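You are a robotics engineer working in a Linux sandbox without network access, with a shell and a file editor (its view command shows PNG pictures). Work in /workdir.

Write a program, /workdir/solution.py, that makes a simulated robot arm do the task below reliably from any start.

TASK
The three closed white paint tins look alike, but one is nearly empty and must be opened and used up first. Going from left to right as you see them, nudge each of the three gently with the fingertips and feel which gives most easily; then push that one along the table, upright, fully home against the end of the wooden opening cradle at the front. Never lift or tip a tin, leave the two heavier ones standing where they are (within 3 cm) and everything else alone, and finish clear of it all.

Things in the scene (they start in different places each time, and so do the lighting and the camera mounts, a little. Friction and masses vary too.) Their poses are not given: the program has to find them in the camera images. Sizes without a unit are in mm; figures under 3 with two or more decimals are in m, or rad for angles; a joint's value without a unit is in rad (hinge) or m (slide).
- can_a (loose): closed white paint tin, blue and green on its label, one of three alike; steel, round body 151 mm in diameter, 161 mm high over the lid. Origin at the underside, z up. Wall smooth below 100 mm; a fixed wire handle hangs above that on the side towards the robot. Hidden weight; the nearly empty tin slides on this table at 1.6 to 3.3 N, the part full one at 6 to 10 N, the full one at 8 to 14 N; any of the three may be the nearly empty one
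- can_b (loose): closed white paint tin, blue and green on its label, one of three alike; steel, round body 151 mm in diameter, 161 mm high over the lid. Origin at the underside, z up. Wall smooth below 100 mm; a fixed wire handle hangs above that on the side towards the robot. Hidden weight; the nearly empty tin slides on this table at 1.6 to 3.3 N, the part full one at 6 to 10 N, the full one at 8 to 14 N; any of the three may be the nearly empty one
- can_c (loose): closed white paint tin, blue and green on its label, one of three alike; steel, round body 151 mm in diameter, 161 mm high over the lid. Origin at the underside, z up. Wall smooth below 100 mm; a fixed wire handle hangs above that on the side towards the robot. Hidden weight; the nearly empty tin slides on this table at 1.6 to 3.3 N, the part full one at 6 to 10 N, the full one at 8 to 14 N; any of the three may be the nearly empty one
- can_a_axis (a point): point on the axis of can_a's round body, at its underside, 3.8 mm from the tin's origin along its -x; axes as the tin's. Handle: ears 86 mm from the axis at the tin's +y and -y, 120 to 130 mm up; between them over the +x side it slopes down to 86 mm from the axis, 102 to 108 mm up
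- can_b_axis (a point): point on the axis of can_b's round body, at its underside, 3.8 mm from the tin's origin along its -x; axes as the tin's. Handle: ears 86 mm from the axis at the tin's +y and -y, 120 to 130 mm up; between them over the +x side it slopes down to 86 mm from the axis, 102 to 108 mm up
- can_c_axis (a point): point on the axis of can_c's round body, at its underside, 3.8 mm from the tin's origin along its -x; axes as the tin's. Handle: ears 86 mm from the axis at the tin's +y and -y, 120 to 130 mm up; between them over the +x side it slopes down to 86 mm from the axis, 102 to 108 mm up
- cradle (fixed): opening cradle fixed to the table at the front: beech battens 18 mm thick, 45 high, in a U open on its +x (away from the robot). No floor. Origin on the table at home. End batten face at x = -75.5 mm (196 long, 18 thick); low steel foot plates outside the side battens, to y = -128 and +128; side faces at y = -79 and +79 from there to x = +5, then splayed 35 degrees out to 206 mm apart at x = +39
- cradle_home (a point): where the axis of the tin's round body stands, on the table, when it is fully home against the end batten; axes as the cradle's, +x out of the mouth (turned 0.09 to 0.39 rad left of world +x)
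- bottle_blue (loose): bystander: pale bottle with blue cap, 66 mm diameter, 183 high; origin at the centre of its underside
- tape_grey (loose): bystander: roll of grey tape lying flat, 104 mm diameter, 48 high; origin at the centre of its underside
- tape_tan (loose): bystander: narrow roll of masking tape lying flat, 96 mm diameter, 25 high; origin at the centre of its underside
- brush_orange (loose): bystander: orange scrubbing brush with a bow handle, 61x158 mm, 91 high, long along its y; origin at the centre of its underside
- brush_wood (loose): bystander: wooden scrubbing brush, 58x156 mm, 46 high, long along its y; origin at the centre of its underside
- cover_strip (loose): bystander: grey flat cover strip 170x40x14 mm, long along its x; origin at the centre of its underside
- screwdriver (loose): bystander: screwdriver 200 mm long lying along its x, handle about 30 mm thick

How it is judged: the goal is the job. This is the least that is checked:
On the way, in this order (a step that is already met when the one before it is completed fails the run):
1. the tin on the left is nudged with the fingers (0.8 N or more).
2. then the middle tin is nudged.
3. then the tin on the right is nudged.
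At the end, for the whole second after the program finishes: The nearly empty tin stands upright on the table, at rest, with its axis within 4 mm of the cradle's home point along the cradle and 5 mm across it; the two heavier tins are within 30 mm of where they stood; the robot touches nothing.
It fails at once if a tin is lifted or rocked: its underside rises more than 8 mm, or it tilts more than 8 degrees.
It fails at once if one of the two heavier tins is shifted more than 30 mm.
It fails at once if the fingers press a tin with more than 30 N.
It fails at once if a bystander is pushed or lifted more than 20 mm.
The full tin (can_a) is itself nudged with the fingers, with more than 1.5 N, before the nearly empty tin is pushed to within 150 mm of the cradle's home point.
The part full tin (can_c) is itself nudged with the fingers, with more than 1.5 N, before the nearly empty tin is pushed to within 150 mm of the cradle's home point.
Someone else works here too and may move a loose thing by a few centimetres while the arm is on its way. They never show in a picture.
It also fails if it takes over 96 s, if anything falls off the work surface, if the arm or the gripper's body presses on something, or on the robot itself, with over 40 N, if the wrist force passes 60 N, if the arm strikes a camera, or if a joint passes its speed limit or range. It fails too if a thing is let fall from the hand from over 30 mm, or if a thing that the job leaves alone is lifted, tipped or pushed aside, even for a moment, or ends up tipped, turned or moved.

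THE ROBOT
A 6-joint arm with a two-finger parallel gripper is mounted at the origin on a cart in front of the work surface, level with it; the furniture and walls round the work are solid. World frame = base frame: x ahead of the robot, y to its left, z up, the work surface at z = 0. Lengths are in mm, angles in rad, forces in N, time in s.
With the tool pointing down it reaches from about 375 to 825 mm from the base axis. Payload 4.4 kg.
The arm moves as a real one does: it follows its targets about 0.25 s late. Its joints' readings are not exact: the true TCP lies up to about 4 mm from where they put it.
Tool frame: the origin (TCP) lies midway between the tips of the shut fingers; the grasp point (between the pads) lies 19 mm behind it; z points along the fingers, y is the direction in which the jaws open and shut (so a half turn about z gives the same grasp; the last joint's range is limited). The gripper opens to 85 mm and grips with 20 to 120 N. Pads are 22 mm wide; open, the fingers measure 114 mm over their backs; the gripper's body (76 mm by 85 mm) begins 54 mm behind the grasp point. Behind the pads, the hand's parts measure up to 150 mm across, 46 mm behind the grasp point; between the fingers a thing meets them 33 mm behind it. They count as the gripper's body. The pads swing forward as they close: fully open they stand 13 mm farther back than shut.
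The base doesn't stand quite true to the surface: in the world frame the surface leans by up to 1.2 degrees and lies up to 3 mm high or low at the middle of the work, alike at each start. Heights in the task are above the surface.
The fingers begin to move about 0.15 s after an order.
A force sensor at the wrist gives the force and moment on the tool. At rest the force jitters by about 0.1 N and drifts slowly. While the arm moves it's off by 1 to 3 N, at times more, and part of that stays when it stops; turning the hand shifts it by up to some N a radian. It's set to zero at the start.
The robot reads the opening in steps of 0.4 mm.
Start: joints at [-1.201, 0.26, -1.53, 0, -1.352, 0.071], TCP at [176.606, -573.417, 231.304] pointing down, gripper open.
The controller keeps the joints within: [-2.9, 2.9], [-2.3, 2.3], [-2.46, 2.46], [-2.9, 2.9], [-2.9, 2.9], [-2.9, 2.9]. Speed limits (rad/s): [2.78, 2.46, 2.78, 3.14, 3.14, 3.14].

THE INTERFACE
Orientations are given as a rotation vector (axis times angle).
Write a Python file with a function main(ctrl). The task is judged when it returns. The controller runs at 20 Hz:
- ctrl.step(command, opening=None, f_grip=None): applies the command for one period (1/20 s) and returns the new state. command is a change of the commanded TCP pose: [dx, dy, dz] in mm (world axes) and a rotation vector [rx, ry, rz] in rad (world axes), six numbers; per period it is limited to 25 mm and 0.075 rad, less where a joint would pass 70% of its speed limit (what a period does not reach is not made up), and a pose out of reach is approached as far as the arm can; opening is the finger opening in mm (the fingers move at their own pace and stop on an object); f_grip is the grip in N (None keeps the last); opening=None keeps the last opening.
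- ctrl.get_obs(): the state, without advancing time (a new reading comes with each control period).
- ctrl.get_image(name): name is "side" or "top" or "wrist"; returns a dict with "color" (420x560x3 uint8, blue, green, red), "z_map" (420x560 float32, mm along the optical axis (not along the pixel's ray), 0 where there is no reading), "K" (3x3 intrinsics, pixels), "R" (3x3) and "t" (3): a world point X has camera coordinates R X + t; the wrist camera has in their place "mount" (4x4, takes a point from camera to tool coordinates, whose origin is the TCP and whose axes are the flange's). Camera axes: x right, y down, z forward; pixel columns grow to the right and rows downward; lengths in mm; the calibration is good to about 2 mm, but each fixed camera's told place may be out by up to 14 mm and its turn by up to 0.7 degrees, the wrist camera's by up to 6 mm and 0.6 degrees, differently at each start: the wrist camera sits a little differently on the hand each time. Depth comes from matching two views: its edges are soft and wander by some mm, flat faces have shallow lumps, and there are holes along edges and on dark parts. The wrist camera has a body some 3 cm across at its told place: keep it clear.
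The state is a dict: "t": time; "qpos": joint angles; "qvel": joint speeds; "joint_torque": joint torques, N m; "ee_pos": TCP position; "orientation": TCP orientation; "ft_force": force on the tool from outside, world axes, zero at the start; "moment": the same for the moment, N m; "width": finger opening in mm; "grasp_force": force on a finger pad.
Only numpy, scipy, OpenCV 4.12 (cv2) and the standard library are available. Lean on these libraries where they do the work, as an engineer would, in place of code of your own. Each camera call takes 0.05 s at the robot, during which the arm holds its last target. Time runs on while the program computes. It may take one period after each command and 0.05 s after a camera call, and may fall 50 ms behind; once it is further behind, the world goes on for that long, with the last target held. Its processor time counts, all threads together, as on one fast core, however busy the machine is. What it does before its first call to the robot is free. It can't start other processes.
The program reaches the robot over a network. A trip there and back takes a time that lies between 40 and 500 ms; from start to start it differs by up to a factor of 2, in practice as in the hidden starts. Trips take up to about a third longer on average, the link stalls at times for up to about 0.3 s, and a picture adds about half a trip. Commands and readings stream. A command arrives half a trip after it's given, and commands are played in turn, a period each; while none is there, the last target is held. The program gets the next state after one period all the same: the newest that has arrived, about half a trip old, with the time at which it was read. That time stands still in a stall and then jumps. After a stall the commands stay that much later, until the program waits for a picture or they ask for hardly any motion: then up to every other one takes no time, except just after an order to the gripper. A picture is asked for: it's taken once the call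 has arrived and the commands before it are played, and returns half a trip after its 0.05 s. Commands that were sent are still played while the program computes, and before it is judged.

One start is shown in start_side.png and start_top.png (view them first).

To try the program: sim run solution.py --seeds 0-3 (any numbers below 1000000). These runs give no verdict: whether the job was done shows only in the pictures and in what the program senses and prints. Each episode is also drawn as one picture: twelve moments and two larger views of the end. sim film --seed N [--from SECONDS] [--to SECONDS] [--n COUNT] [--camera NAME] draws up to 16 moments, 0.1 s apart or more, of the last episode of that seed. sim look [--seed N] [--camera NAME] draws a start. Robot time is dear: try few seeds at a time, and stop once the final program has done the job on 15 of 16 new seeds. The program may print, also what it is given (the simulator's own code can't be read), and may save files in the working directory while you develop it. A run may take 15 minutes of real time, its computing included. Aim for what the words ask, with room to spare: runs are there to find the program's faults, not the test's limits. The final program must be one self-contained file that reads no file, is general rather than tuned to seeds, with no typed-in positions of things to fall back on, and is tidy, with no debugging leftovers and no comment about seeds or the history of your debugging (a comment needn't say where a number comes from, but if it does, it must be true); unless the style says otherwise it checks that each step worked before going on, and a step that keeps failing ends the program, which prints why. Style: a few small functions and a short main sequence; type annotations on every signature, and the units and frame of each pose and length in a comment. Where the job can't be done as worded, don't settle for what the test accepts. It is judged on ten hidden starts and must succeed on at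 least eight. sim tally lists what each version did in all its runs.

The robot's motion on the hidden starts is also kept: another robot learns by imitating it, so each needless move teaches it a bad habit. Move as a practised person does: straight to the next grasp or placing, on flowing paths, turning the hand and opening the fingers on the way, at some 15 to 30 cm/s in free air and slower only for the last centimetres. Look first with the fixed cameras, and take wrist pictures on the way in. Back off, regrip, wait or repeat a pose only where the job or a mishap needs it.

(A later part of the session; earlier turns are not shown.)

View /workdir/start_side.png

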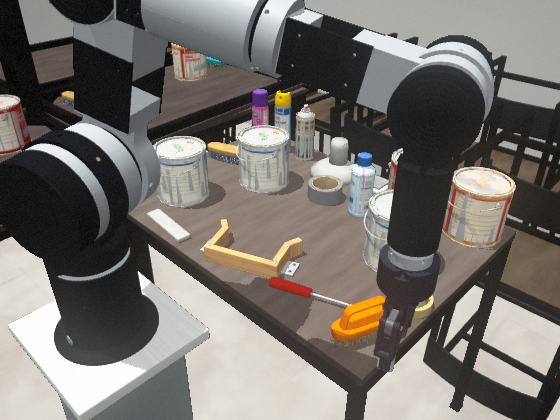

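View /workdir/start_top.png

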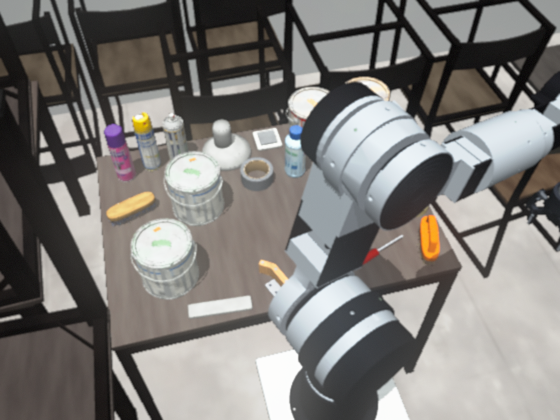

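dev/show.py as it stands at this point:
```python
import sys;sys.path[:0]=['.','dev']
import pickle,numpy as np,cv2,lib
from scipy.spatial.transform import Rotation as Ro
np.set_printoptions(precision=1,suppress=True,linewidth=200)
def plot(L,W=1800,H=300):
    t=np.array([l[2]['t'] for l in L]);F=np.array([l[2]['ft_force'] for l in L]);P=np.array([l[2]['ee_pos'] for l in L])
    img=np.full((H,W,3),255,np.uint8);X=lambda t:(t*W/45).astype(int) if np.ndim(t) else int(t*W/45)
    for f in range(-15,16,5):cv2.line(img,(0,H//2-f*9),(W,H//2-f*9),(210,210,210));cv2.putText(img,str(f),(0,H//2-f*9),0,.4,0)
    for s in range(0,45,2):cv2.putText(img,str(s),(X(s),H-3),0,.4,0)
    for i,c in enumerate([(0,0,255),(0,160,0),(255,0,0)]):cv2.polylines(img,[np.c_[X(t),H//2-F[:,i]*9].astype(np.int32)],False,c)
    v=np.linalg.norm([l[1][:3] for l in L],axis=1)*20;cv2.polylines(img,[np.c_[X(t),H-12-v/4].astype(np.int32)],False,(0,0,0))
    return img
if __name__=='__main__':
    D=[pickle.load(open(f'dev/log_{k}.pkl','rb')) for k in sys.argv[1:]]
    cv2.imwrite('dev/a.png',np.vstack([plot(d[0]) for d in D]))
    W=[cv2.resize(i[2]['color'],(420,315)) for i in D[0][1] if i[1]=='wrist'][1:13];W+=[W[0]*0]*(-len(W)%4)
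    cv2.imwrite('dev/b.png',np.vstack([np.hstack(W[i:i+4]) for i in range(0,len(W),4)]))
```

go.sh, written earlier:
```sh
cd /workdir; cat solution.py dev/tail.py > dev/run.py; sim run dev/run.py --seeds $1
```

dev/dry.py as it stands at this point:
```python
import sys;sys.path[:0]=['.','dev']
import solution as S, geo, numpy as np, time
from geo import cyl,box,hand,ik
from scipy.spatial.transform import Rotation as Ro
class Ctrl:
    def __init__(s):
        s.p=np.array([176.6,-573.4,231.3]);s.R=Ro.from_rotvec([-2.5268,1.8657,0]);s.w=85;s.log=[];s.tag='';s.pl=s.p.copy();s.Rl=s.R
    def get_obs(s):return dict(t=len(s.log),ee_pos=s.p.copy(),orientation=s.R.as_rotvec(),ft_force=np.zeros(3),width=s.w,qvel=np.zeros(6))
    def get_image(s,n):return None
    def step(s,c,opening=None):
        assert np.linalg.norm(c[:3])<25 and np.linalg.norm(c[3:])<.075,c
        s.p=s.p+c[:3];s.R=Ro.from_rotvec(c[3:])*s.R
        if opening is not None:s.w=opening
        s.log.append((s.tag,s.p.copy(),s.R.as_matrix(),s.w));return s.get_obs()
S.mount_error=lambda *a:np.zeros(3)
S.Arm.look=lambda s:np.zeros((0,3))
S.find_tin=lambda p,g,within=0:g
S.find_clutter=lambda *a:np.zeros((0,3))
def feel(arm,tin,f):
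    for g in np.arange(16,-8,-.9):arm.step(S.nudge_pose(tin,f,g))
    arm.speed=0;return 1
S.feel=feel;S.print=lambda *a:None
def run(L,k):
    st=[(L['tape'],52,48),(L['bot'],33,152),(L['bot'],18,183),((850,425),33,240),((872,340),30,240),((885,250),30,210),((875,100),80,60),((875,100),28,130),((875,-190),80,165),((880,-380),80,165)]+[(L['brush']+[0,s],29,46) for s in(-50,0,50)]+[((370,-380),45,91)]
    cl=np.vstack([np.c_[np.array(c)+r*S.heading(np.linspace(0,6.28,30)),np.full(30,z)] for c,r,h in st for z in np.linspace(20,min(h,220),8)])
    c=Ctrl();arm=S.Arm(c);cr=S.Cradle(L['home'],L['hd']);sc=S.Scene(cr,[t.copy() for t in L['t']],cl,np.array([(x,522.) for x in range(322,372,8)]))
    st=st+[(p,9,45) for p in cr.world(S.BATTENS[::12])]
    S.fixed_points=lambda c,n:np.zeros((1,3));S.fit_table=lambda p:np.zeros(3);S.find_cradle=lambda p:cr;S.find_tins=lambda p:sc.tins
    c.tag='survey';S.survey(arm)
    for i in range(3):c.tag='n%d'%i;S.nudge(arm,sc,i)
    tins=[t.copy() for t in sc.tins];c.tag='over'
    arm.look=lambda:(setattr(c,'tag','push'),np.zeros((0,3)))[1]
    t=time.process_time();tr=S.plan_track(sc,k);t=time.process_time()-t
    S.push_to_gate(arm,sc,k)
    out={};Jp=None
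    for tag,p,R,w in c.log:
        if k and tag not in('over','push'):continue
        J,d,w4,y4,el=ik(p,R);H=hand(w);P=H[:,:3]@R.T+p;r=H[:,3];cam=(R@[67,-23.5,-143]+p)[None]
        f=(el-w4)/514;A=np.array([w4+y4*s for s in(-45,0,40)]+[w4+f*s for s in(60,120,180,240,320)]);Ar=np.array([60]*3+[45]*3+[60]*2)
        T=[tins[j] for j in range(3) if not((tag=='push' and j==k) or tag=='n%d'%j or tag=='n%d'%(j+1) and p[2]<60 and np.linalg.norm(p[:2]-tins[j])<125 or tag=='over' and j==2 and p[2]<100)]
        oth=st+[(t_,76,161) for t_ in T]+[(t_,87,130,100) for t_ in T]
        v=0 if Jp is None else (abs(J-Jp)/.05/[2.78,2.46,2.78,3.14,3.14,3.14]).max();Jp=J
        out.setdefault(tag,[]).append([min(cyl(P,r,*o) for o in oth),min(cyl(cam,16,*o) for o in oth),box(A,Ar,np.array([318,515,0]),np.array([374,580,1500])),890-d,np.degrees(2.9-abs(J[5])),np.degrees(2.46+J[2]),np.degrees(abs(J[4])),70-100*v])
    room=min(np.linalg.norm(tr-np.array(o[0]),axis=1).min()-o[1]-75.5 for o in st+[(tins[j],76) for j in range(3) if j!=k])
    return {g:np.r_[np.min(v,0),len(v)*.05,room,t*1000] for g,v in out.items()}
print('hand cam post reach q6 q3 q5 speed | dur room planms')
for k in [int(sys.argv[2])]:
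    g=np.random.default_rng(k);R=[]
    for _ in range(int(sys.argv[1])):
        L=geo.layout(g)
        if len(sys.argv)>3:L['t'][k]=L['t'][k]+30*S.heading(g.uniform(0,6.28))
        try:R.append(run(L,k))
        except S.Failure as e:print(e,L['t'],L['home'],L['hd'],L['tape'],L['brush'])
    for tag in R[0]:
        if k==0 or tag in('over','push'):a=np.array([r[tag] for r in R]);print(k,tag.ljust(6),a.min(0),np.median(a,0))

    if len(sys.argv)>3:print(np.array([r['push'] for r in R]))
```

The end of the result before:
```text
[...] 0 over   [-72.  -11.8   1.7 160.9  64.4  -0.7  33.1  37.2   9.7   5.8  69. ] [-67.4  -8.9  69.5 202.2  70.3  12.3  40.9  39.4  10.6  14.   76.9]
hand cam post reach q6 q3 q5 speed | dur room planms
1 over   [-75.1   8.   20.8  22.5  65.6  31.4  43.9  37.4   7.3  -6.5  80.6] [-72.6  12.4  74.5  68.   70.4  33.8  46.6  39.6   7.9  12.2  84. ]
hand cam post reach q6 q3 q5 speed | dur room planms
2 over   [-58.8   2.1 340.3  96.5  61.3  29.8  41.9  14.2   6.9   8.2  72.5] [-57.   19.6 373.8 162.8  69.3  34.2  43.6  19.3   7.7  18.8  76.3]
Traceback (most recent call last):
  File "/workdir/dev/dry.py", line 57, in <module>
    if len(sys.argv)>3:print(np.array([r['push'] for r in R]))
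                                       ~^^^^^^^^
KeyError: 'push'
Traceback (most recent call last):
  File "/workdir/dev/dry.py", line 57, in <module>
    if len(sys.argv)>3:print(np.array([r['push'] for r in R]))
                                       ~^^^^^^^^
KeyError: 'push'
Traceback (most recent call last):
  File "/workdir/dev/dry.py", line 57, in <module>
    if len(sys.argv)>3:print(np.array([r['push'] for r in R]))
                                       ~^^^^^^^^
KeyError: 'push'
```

```bash
cd /workdir; sed -i 's/    S.push_to_gate(arm,sc,k)/    S.reach_over(arm,sc,k);S.push_to_gate(arm,sc,k)/' dev/dry.py; export OMP_NUM_THREADS=1; for k in 0 1 2; do python3 dev/dry.py 20 $k v  > dev/o$k & done; wait; grep -v ' n[012] ' dev/o0; grep -hv '^ *\[' dev/o[12]; sh dev/go.sh 6,1,3
```

```text
hand cam post reach q6 q3 q5 speed | dur room planms
0 survey [147.5 242.7 369.  241.6 134.5  18.4  76.4  45.9   2.9   5.8  68.9] [148.6 259.8 383.2 241.7 142.5  20.8  76.5  47.5   3.   14.   75.6]
0 over   [ 15.7  93.6  25.9 329.6  63.2   7.6  44.4  27.7   4.4   5.8  68.9] [ 16.3  94.9  99.8 344.1  68.9  18.4  47.   29.    4.5  14.   75.6]
0 push   [  1.5  13.9  31.9 160.9 119.9  -0.7  33.1  44.6   6.2   5.8  68.9] [  7.9  16.1  92.6 202.2 132.1  12.3  40.9  49.8   7.   14.   75.6]
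[[  1.5  16.4  61.3 210.8 132.   18.5  46.2  53.2   6.8   6.7  79.6]
 [  2.4  16.6  99.2 210.1 132.6  10.9  40.4  49.7   7.   15.4  79.7]
 [  6.8  16.1 119.1 197.2 127.1  -0.7  34.8  44.6   7.2   6.1  75.6]
 [ 20.6  17.2 121.9 210.4 128.6   1.7  36.8  46.3   7.3  16.3 131.7]
 [  2.   15.2 100.7 196.4 128.8   3.2  36.2  46.2   7.3  11.7  76.6]
 [  1.9  13.9  57.9 160.9 120.9  14.1  40.8  49.9   7.5  10.7  77.9]
 [  8.3  16.   88.3 197.6 134.8  16.1  41.7  51.1   7.   12.   76. ]
 [ 11.9  15.7  91.8 186.9 124.8  13.7  41.5  52.1   7.4  15.1  75.5]
 [ 26.3  23.9  77.4 236.  137.6  18.2  45.7  52.4   6.5  19.5  75.5]
 [ 15.8  15.7  45.1 213.7 132.2  19.2  46.8  53.7   7.2  14.1  75.6]
 [ 23.6  19.2  92.6 227.7 138.2   9.8  41.5  49.7   6.2  20.8  74.4]
 [ 35.3  23.1  99.7 228.6 134.4   8.7  41.1  49.6   6.8  18.9  75.6]
 [  7.2  15.8  92.5 193.6 133.9  14.5  40.6  50.3   6.9  13.8  77.1]
 [ 15.5  23.1  39.5 246.9 140.6  23.9  49.2  53.7   6.3  20.8  73.6]
 [  7.6  16.4  31.9 206.8 132.9  20.4  46.6  53.4   6.7  11.7  74.6]
 [  1.8  14.5 107.3 178.7 126.1   4.1  35.2  46.2   7.8  12.7  75.3]
 [  9.8  14.  112.  177.2 125.6   9.3  37.9  48.7   7.1  20.8  74.4]
 [  1.7  14.5 111.4 164.7 119.9   1.1  33.1  44.6   7.4   9.9  73.9]
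 [  3.4  14.  120.9 196.7 131.1   0.6  35.   44.8   7.2   5.8  68.9]
 [ 28.5  25.1  74.3 237.1 139.4  17.3  45.5  52.1   6.3  20.8  72.9]]
hand cam post reach q6 q3 q5 speed | dur room planms
1 over   [18.2 64.6 26.6  8.1 64.3 30.5 43.9 27.4  3.5 -6.5 78.4] [18.7 89.3 74.9 54.  69.  33.3 46.7 30.5  3.7 12.2 82.5]
1 push   [ 12.9  17.9  20.8   8.3 144.2  43.5  64.2  50.2   4.8  -6.5  78.4] [ 24.7  57.7  74.5  54.2 148.4  52.   70.9  53.2   5.3  12.2  82.5]
hand cam post reach q6 q3 q5 speed | dur room planms
2 over   [ 23.9  84.2 396.5  85.1  60.5  24.5  43.   12.3   2.1   8.2  69.8] [ 24.   94.1 435.6 150.5  68.3  28.9  46.   16.5   2.1  18.8  75.3]
2 push   [ 31.5   2.1 340.3  85.2 135.   47.5  57.2  54.6   6.    8.2  69.8] [ 49.6  19.6 373.8 150.6 140.4  52.3  62.5  55.2   6.8  18.8  75.3]
seed 6: ran (41.14 s, 0.23 s of it while the program computed)
  peaks (forces smoothed over 0.04 s; joint_speed as a share of its limit): {'wrist_N': 10.8, 'joint_speed': 0.48}
  printed:
      [4.4] survey [417.5  -6.2] 0.15 [array([448.5, 320.3]), array([697.2, 230.7]), array([ 631.3, -304.3])] mount [-0.9  2.3 -2.8]
      [7.1] find_tin [445.4 314.5] moved [-3.1 -5.8]
      [9.5] feel slid 10.3
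    tin 1 from the left gives at 1.8 N
      [11.8] find_tin [690.9 227.3] moved [-6.3 -3.4]
      [14.2] feel slid 9.0
    tin 2 from the left gives at 6.8 N
      [17.8] find_tin [ 629.7 -306.9] moved [-1.6 -2.6]
      [20.1] feel slid 7.7
    tin 3 from the left gives at 7.9 N
      [25.4] find_tin [437.  323.2] moved [-5. -1.]
      [25.4] plan_track room [ 15.8  12.8  14.6  78.3 173.1  48.1]
      [33.5] find_tin [471.9  -3.4] moved [-4.9 -6.3]
      [38.1] seat True [-3.2  0.1]
      [39.8] find_tin [417.2  -5.1] moved [2.9 1.4]
    the tin is home (seen -0.1 mm out and 1.1 mm across)
    log 65715
seed 1: ran (39.03 s, 0.3 s of it while the program computed)
  peaks (forces smoothed over 0.04 s; joint_speed as a share of its limit): {'wrist_N': 13.05, 'joint_speed': 0.49}
  printed:
      [4.1] survey [419.  -23.6] 0.25 [array([443.1, 316.2]), array([671.9, 235.9]), array([ 632.2, -289.6])] mount [-3.1 -3.5 -0.2]
      [6.9] find_tin [443.3 310.5] moved [ 0.1 -5.7]
      [9.2] feel slid 9.4
    tin 1 from the left gives at 1.9 N
      [11.3] find_tin [673.5 230.9] moved [ 1.6 -5. ]
      [13.7] feel slid 8.7
    tin 2 from the left gives at 9.2 N
      [17.1] find_tin [ 631.5 -291.1] moved [-0.7 -1.5]
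      [19.4] feel slid 8.4
    tin 3 from the left gives at 5.3 N
      [24.5] find_tin [435.6 318.8] moved [-4.4 -0.5]
      [24.5] plan_track room [ 15.7  15.8  17.7  89.6 191.   55.9]
      [32.1] find_tin [480.1 -19.1] moved [  2.9 -10.3]
      [36.0] seat True [-1.4  0.4]
      [37.6] find_tin [419.2 -21.2] moved [1.5 2.3]
    the tin is home (seen 0.7 mm out and 2.2 mm across)
    log 81573
seed 3: ran (36.8 s, 0.21 s of it while the program computed)
  peaks (forces smoothed over 0.04 s; joint_speed as a share of its limit): {'wrist_N': 13.29, 'joint_speed': 0.49}; upsets: ['can_b was moved 25 mm at 16.1 s']
  printed:
      [4.2] survey [412.3  -9.6] 0.17 [array([432.8, 320.3]), array([668.6, 224.3]), array([ 630. , -307.9])] mount [-0.2  0.3 -0.9]
      [7.0] find_tin [432.5 311.8] moved [-0.3 -8.5]
      [9.4] feel slid 9.1
    tin 1 from the left gives at 5.8 N
      [11.7] find_tin [664.7 219.4] moved [-3.9 -4.9]
      [14.0] feel slid 9.3
    tin 2 from the left gives at 11.5 N
      [17.7] find_tin [ 619.  -286.2] moved [-11.   21.6]
      [19.9] feel slid 9.7
    tin 3 from the left gives at 2.4 N
      [22.7] find_tin [ 622.5 -296.5] moved [ 1.2 -0.8]
      [22.8] plan_track room [ 19.   25.7  25.5 363.  180.  282.4]
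      [29.8] find_tin [476.6   1.3] moved [5.2 0.6]
      [33.8] seat True [-0.9  0.8]
      [35.5] find_tin [412.3  -8.6] moved [1.  0.3]
    the tin is home (seen 0.1 mm out and 0.9 mm across)
    log 79897
seed 1 drawn, picture: /workdir/pics/film_27_1.png
seed 3 drawn, picture: /workdir/pics/film_27_3.png
seed 6 drawn, picture: /workdir/pics/film_27_6.png
3 run
```

```bash
cd /workdir; python3 dev/show.py 65715 81573 79897
```

View /workdir/dev/a.png

View /workdir/dev/b.png

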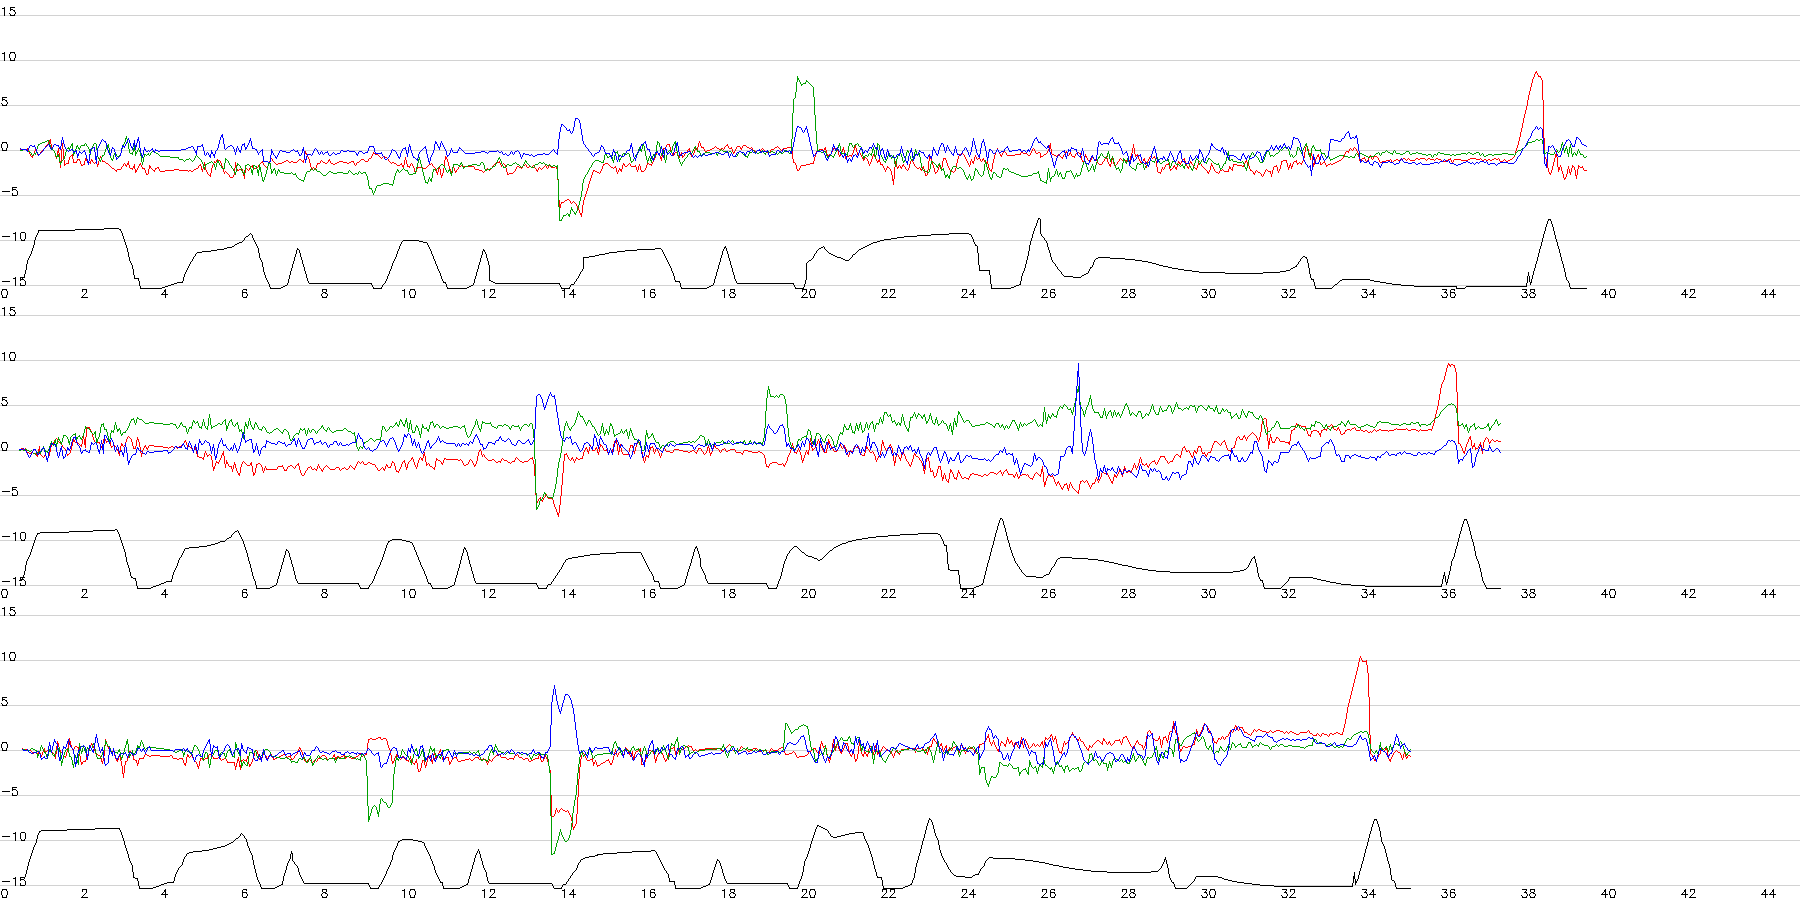

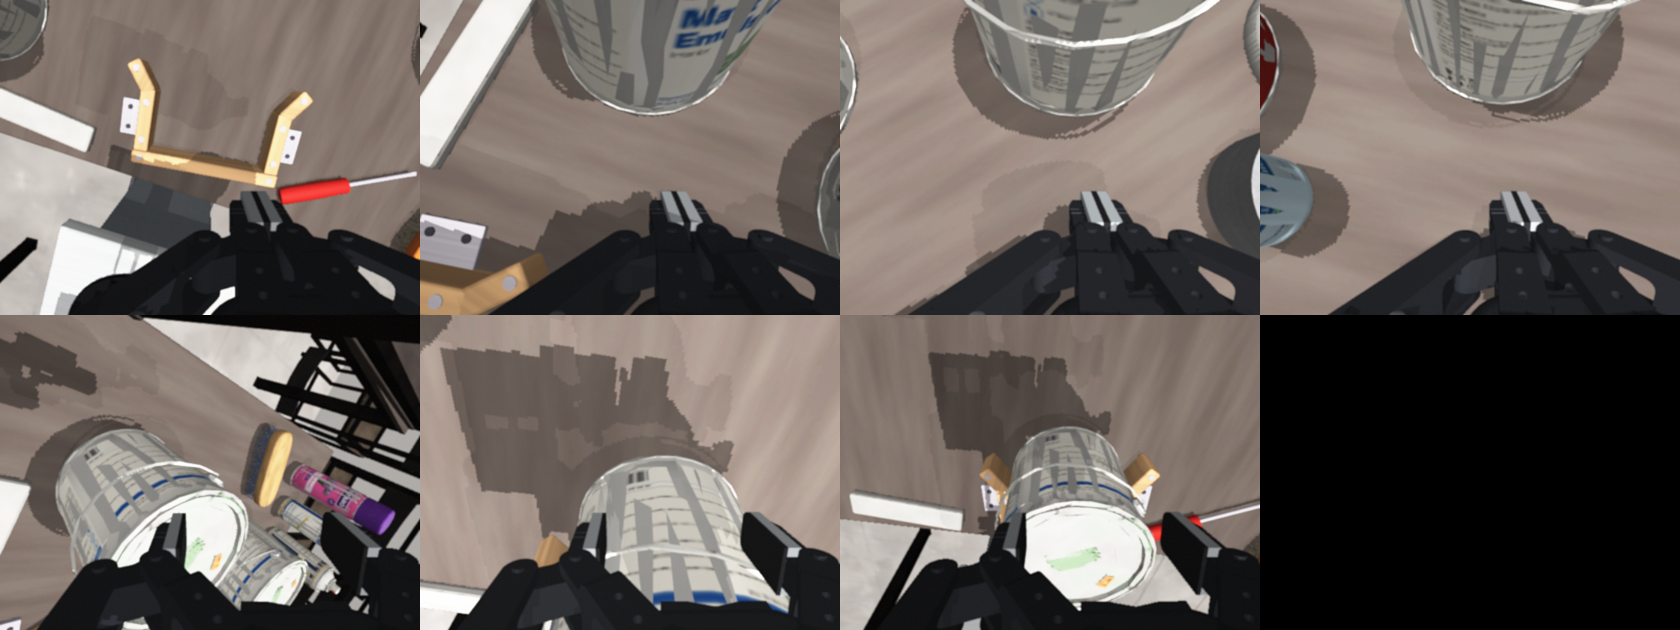

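```bash
cd /workdir; cat > dev/p8.py <<'E'
import sys;sys.path[:0]=['.','dev']
import pickle,numpy as np
from scipy.spatial.transform import Rotation as Ro
np.set_printoptions(precision=2,suppress=True,linewidth=250)
L,I=pickle.load(open('dev/log_81573.pkl','rb'));b=None
for tag,c,o in L:
    if 25.6<o['t']<27.5:
        R=Ro.from_rotvec(o['orientation']);F=R.inv().apply(o['ft_force']);M=R.inv().apply(o['moment'])
        if b is None:b=F,M
        print(round(o['t'],2),o['ee_pos'].round(1),'uptip',(o['ee_pos']+R.apply([-11,36,-8]))[2].round(1),o['ft_force'].round(1),(F-b[0]).round(1),M-b[1],round(o['grasp_force'],1))
E
python3 dev/p8.py; sim film --seed 1 --from 26.4 --to 27.2 --n 4 --camera wrist; cp pics/$(ls -t pics|head -1) dev/f2.png
```

View /workdir/dev/f2.png

```text
25.61 [387.5 409.9  80.4] uptip 110.1 [-2.7  2.9 -1.5] [0. 0. 0.] [0. 0. 0.] 0.0
25.66 [388.  408.8  74.4] uptip 104.1 [-2.9  2.7 -1.6] [-0.1 -0.3  0. ] [-0.01  0.01  0.  ] 0.0
25.69 [388.4 408.   71. ] uptip 100.7 [-2.7  2.9 -1.6] [-0.  -0.1  0.1] [-0.01  0.01  0.  ] 0.0
25.76 [389.6 406.1  65.7] uptip 95.4 [-3.2  3.  -1.9] [ 0.3 -0.5  0. ] [0.   0.02 0.  ] 0.0
25.81 [390.9 404.   63. ] uptip 92.7 [-3.3  3.2 -1.6] [ 0.5 -0.3 -0.2] [-0.01  0.01 -0.  ] 0.0
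25.86 [392.4 401.7  61.3] uptip 91.1 [-2.7  3.4 -0.4] [ 0.2  0.8 -0.8] [-0.05  0.   -0.  ] 0.0
25.91 [393.9 399.1  59.9] uptip 89.6 [-2.5  3.1 -1.2] [-0.   0.3 -0.1] [-0.02 -0.   -0.  ] 0.0
25.96 [395.4 396.4  58.8] uptip 88.5 [-2.7  2.6 -0.8] [-0.5  0.2 -0.5] [-0.01 -0.01  0.  ] 0.0
26.01 [396.8 394.1  58.2] uptip 87.9 [-3.   2.8 -1. ] [-0.2  0.  -0.5] [-0.01 -0.01 -0.  ] 0.0
26.06 [398.2 392.   58.3] uptip 88.0 [-1.9  2.6 -1.1] [-0.7  0.6  0.3] [-0.01 -0.01  0.  ] 0.0
26.11 [399.6 390.1  58.7] uptip 88.4 [-4.   4.7 -1.8] [ 2.1 -0.4 -0.5] [ 0.06  0.36 -0.1 ] 1.4
26.16 [400.9 388.6  59.4] uptip 89.1 [-3.2  3.  -2. ] [ 0.3 -0.7  0.1] [ 0.07  0.1  -0.03] 0.4
26.21 [402.4 387.3  60.5] uptip 90.2 [-2.8  3.9 -2.7] [ 1.3 -0.4  1. ] [ 0.14  0.22 -0.04] 0.7
26.26 [404.1 386.3  61.6] uptip 91.3 [-2.9  3.5 -2.8] [ 0.9 -0.7  0.9] [ 0.14  0.21 -0.05] 0.7
26.31 [405.6 384.9  62.3] uptip 92.0 [-2.8  4.1 -2.6] [ 1.3 -0.3  0.9] [ 0.1   0.24 -0.05] 0.8
26.36 [406.7 382.8  62.2] uptip 91.8 [-3.4  3.7 -2.9] [ 1.3 -0.9  0.7] [ 0.14  0.22 -0.04] 0.7
26.41 [407.8 380.4  61.9] uptip 91.4 [-4.   3.6 -2.8] [ 1.3 -1.4  0.3] [ 0.13  0.23 -0.05] 0.7
26.46 [409.  377.7  61.5] uptip 90.9 [-3.5  4.5 -2.6] [ 2.  -0.6  0.5] [ 0.1   0.23 -0.05] 0.7
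26.51 [410.5 374.6  61.1] uptip 90.4 [-4.   4.8 -0.8] [ 2.   0.3 -1.3] [-0.15  0.23 -0.07] 0.8
26.56 [412.2 371.2  60.8] uptip 89.9 [-4.4  4.6 -0.7] [ 1.9 -0.2 -1.6] [-0.19  0.24 -0.07] 0.8
26.61 [414.2 367.2  60.5] uptip 89.5 [-3.8  5.1 -0.6] [ 2.1  0.5 -1.3] [-0.19  0.24 -0.06] 0.8
26.66 [416.4 362.7  60.3] uptip 89.1 [-3.8  4.9  0.1] [ 1.7  0.9 -1.9] [-0.19  0.23 -0.06] 0.8
26.71 [418.8 357.6  60.2] uptip 88.8 [-4.5  4.5  0.4] [ 1.5  0.3 -2.6] [-0.2   0.23 -0.07] 0.8
26.76 [421.2 352.2  59.9] uptip 88.3 [-3.6  4.6  0.4] [ 1.3  0.9 -2. ] [-0.19  0.21 -0.07] 0.7
26.8 [423.3 347.3  59.6] uptip 87.8 [-4.1  3.9 -0.4] [ 1.  -0.2 -1.6] [-0.1   0.21 -0.06] 0.5
26.8 [423.3 347.3  59.6] uptip 87.8 [-4.1  3.9 -0.4] [ 1.  -0.2 -1.6] [-0.1   0.21 -0.06] 0.5
26.8 [423.3 347.3  59.6] uptip 87.8 [-4.1  3.9 -0.4] [ 1.  -0.2 -1.6] [-0.1   0.21 -0.06] 0.5
26.96 [431.1 328.9  58.6] uptip 86.1 [-4.9  7.   9.6] [  1.5   5.4 -10.4] [-1.2   0.16 -0.11] 1.2
27.01 [433.7 324.5  58.8] uptip 86.1 [-3.4  4.8  3.5] [ 0.6  2.5 -4.5] [-0.52  0.13 -0.07] 0.7
27.06 [436.  321.1  59.1] uptip 86.3 [-3.3  4.5 -0.1] [ 1.2  0.7 -1.5] [-0.16  0.13 -0.05] 0.6
27.1 [437.5 318.9  59.3] uptip 86.4 [-3.6  3.7 -0.6] [ 0.7 -0.1 -1.2] [-0.12  0.17 -0.05] 0.5
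27.16 [439.3 316.4  59.4] uptip 86.3 [-3.4  4.7  0.1] [ 1.3  0.7 -1.7] [-0.18  0.21 -0.06] 0.6
27.21 [441.1 314.   59.4] uptip 86.1 [-3.7  5.1  1.3] [ 1.5  1.3 -2.9] [-0.32  0.22 -0.07] 0.6
27.26 [443.2 311.   59.4] uptip 86.0 [-4.2  6.1  2.2] [ 2.3  1.6 -4. ] [-0.44  0.31 -0.09] 0.6
27.31 [445.8 306.8  59.6] uptip 86.0 [-3.7  4.7  1.2] [ 1.2  0.9 -2.8] [-0.28  0.23 -0.07] 0.7
27.36 [448.5 301.9  59.9] uptip 86.0 [-3.7  4.2 -0.8] [ 1.2 -0.2 -1.1] [-0.16  0.21 -0.06] 0.6
27.41 [451.3 297.   60.2] uptip 86.1 [-3.   4.2 -1.8] [ 1.2 -0.1  0.1] [-0.02  0.22 -0.05] 0.7
27.46 [454.3 292.   60.8] uptip 86.4 [-3.6  4.2 -3.3] [ 1.8 -1.3  1.1] [ 0.02  0.21 -0.05] 0.7
picture: /workdir/pics/part_5_1.png
```

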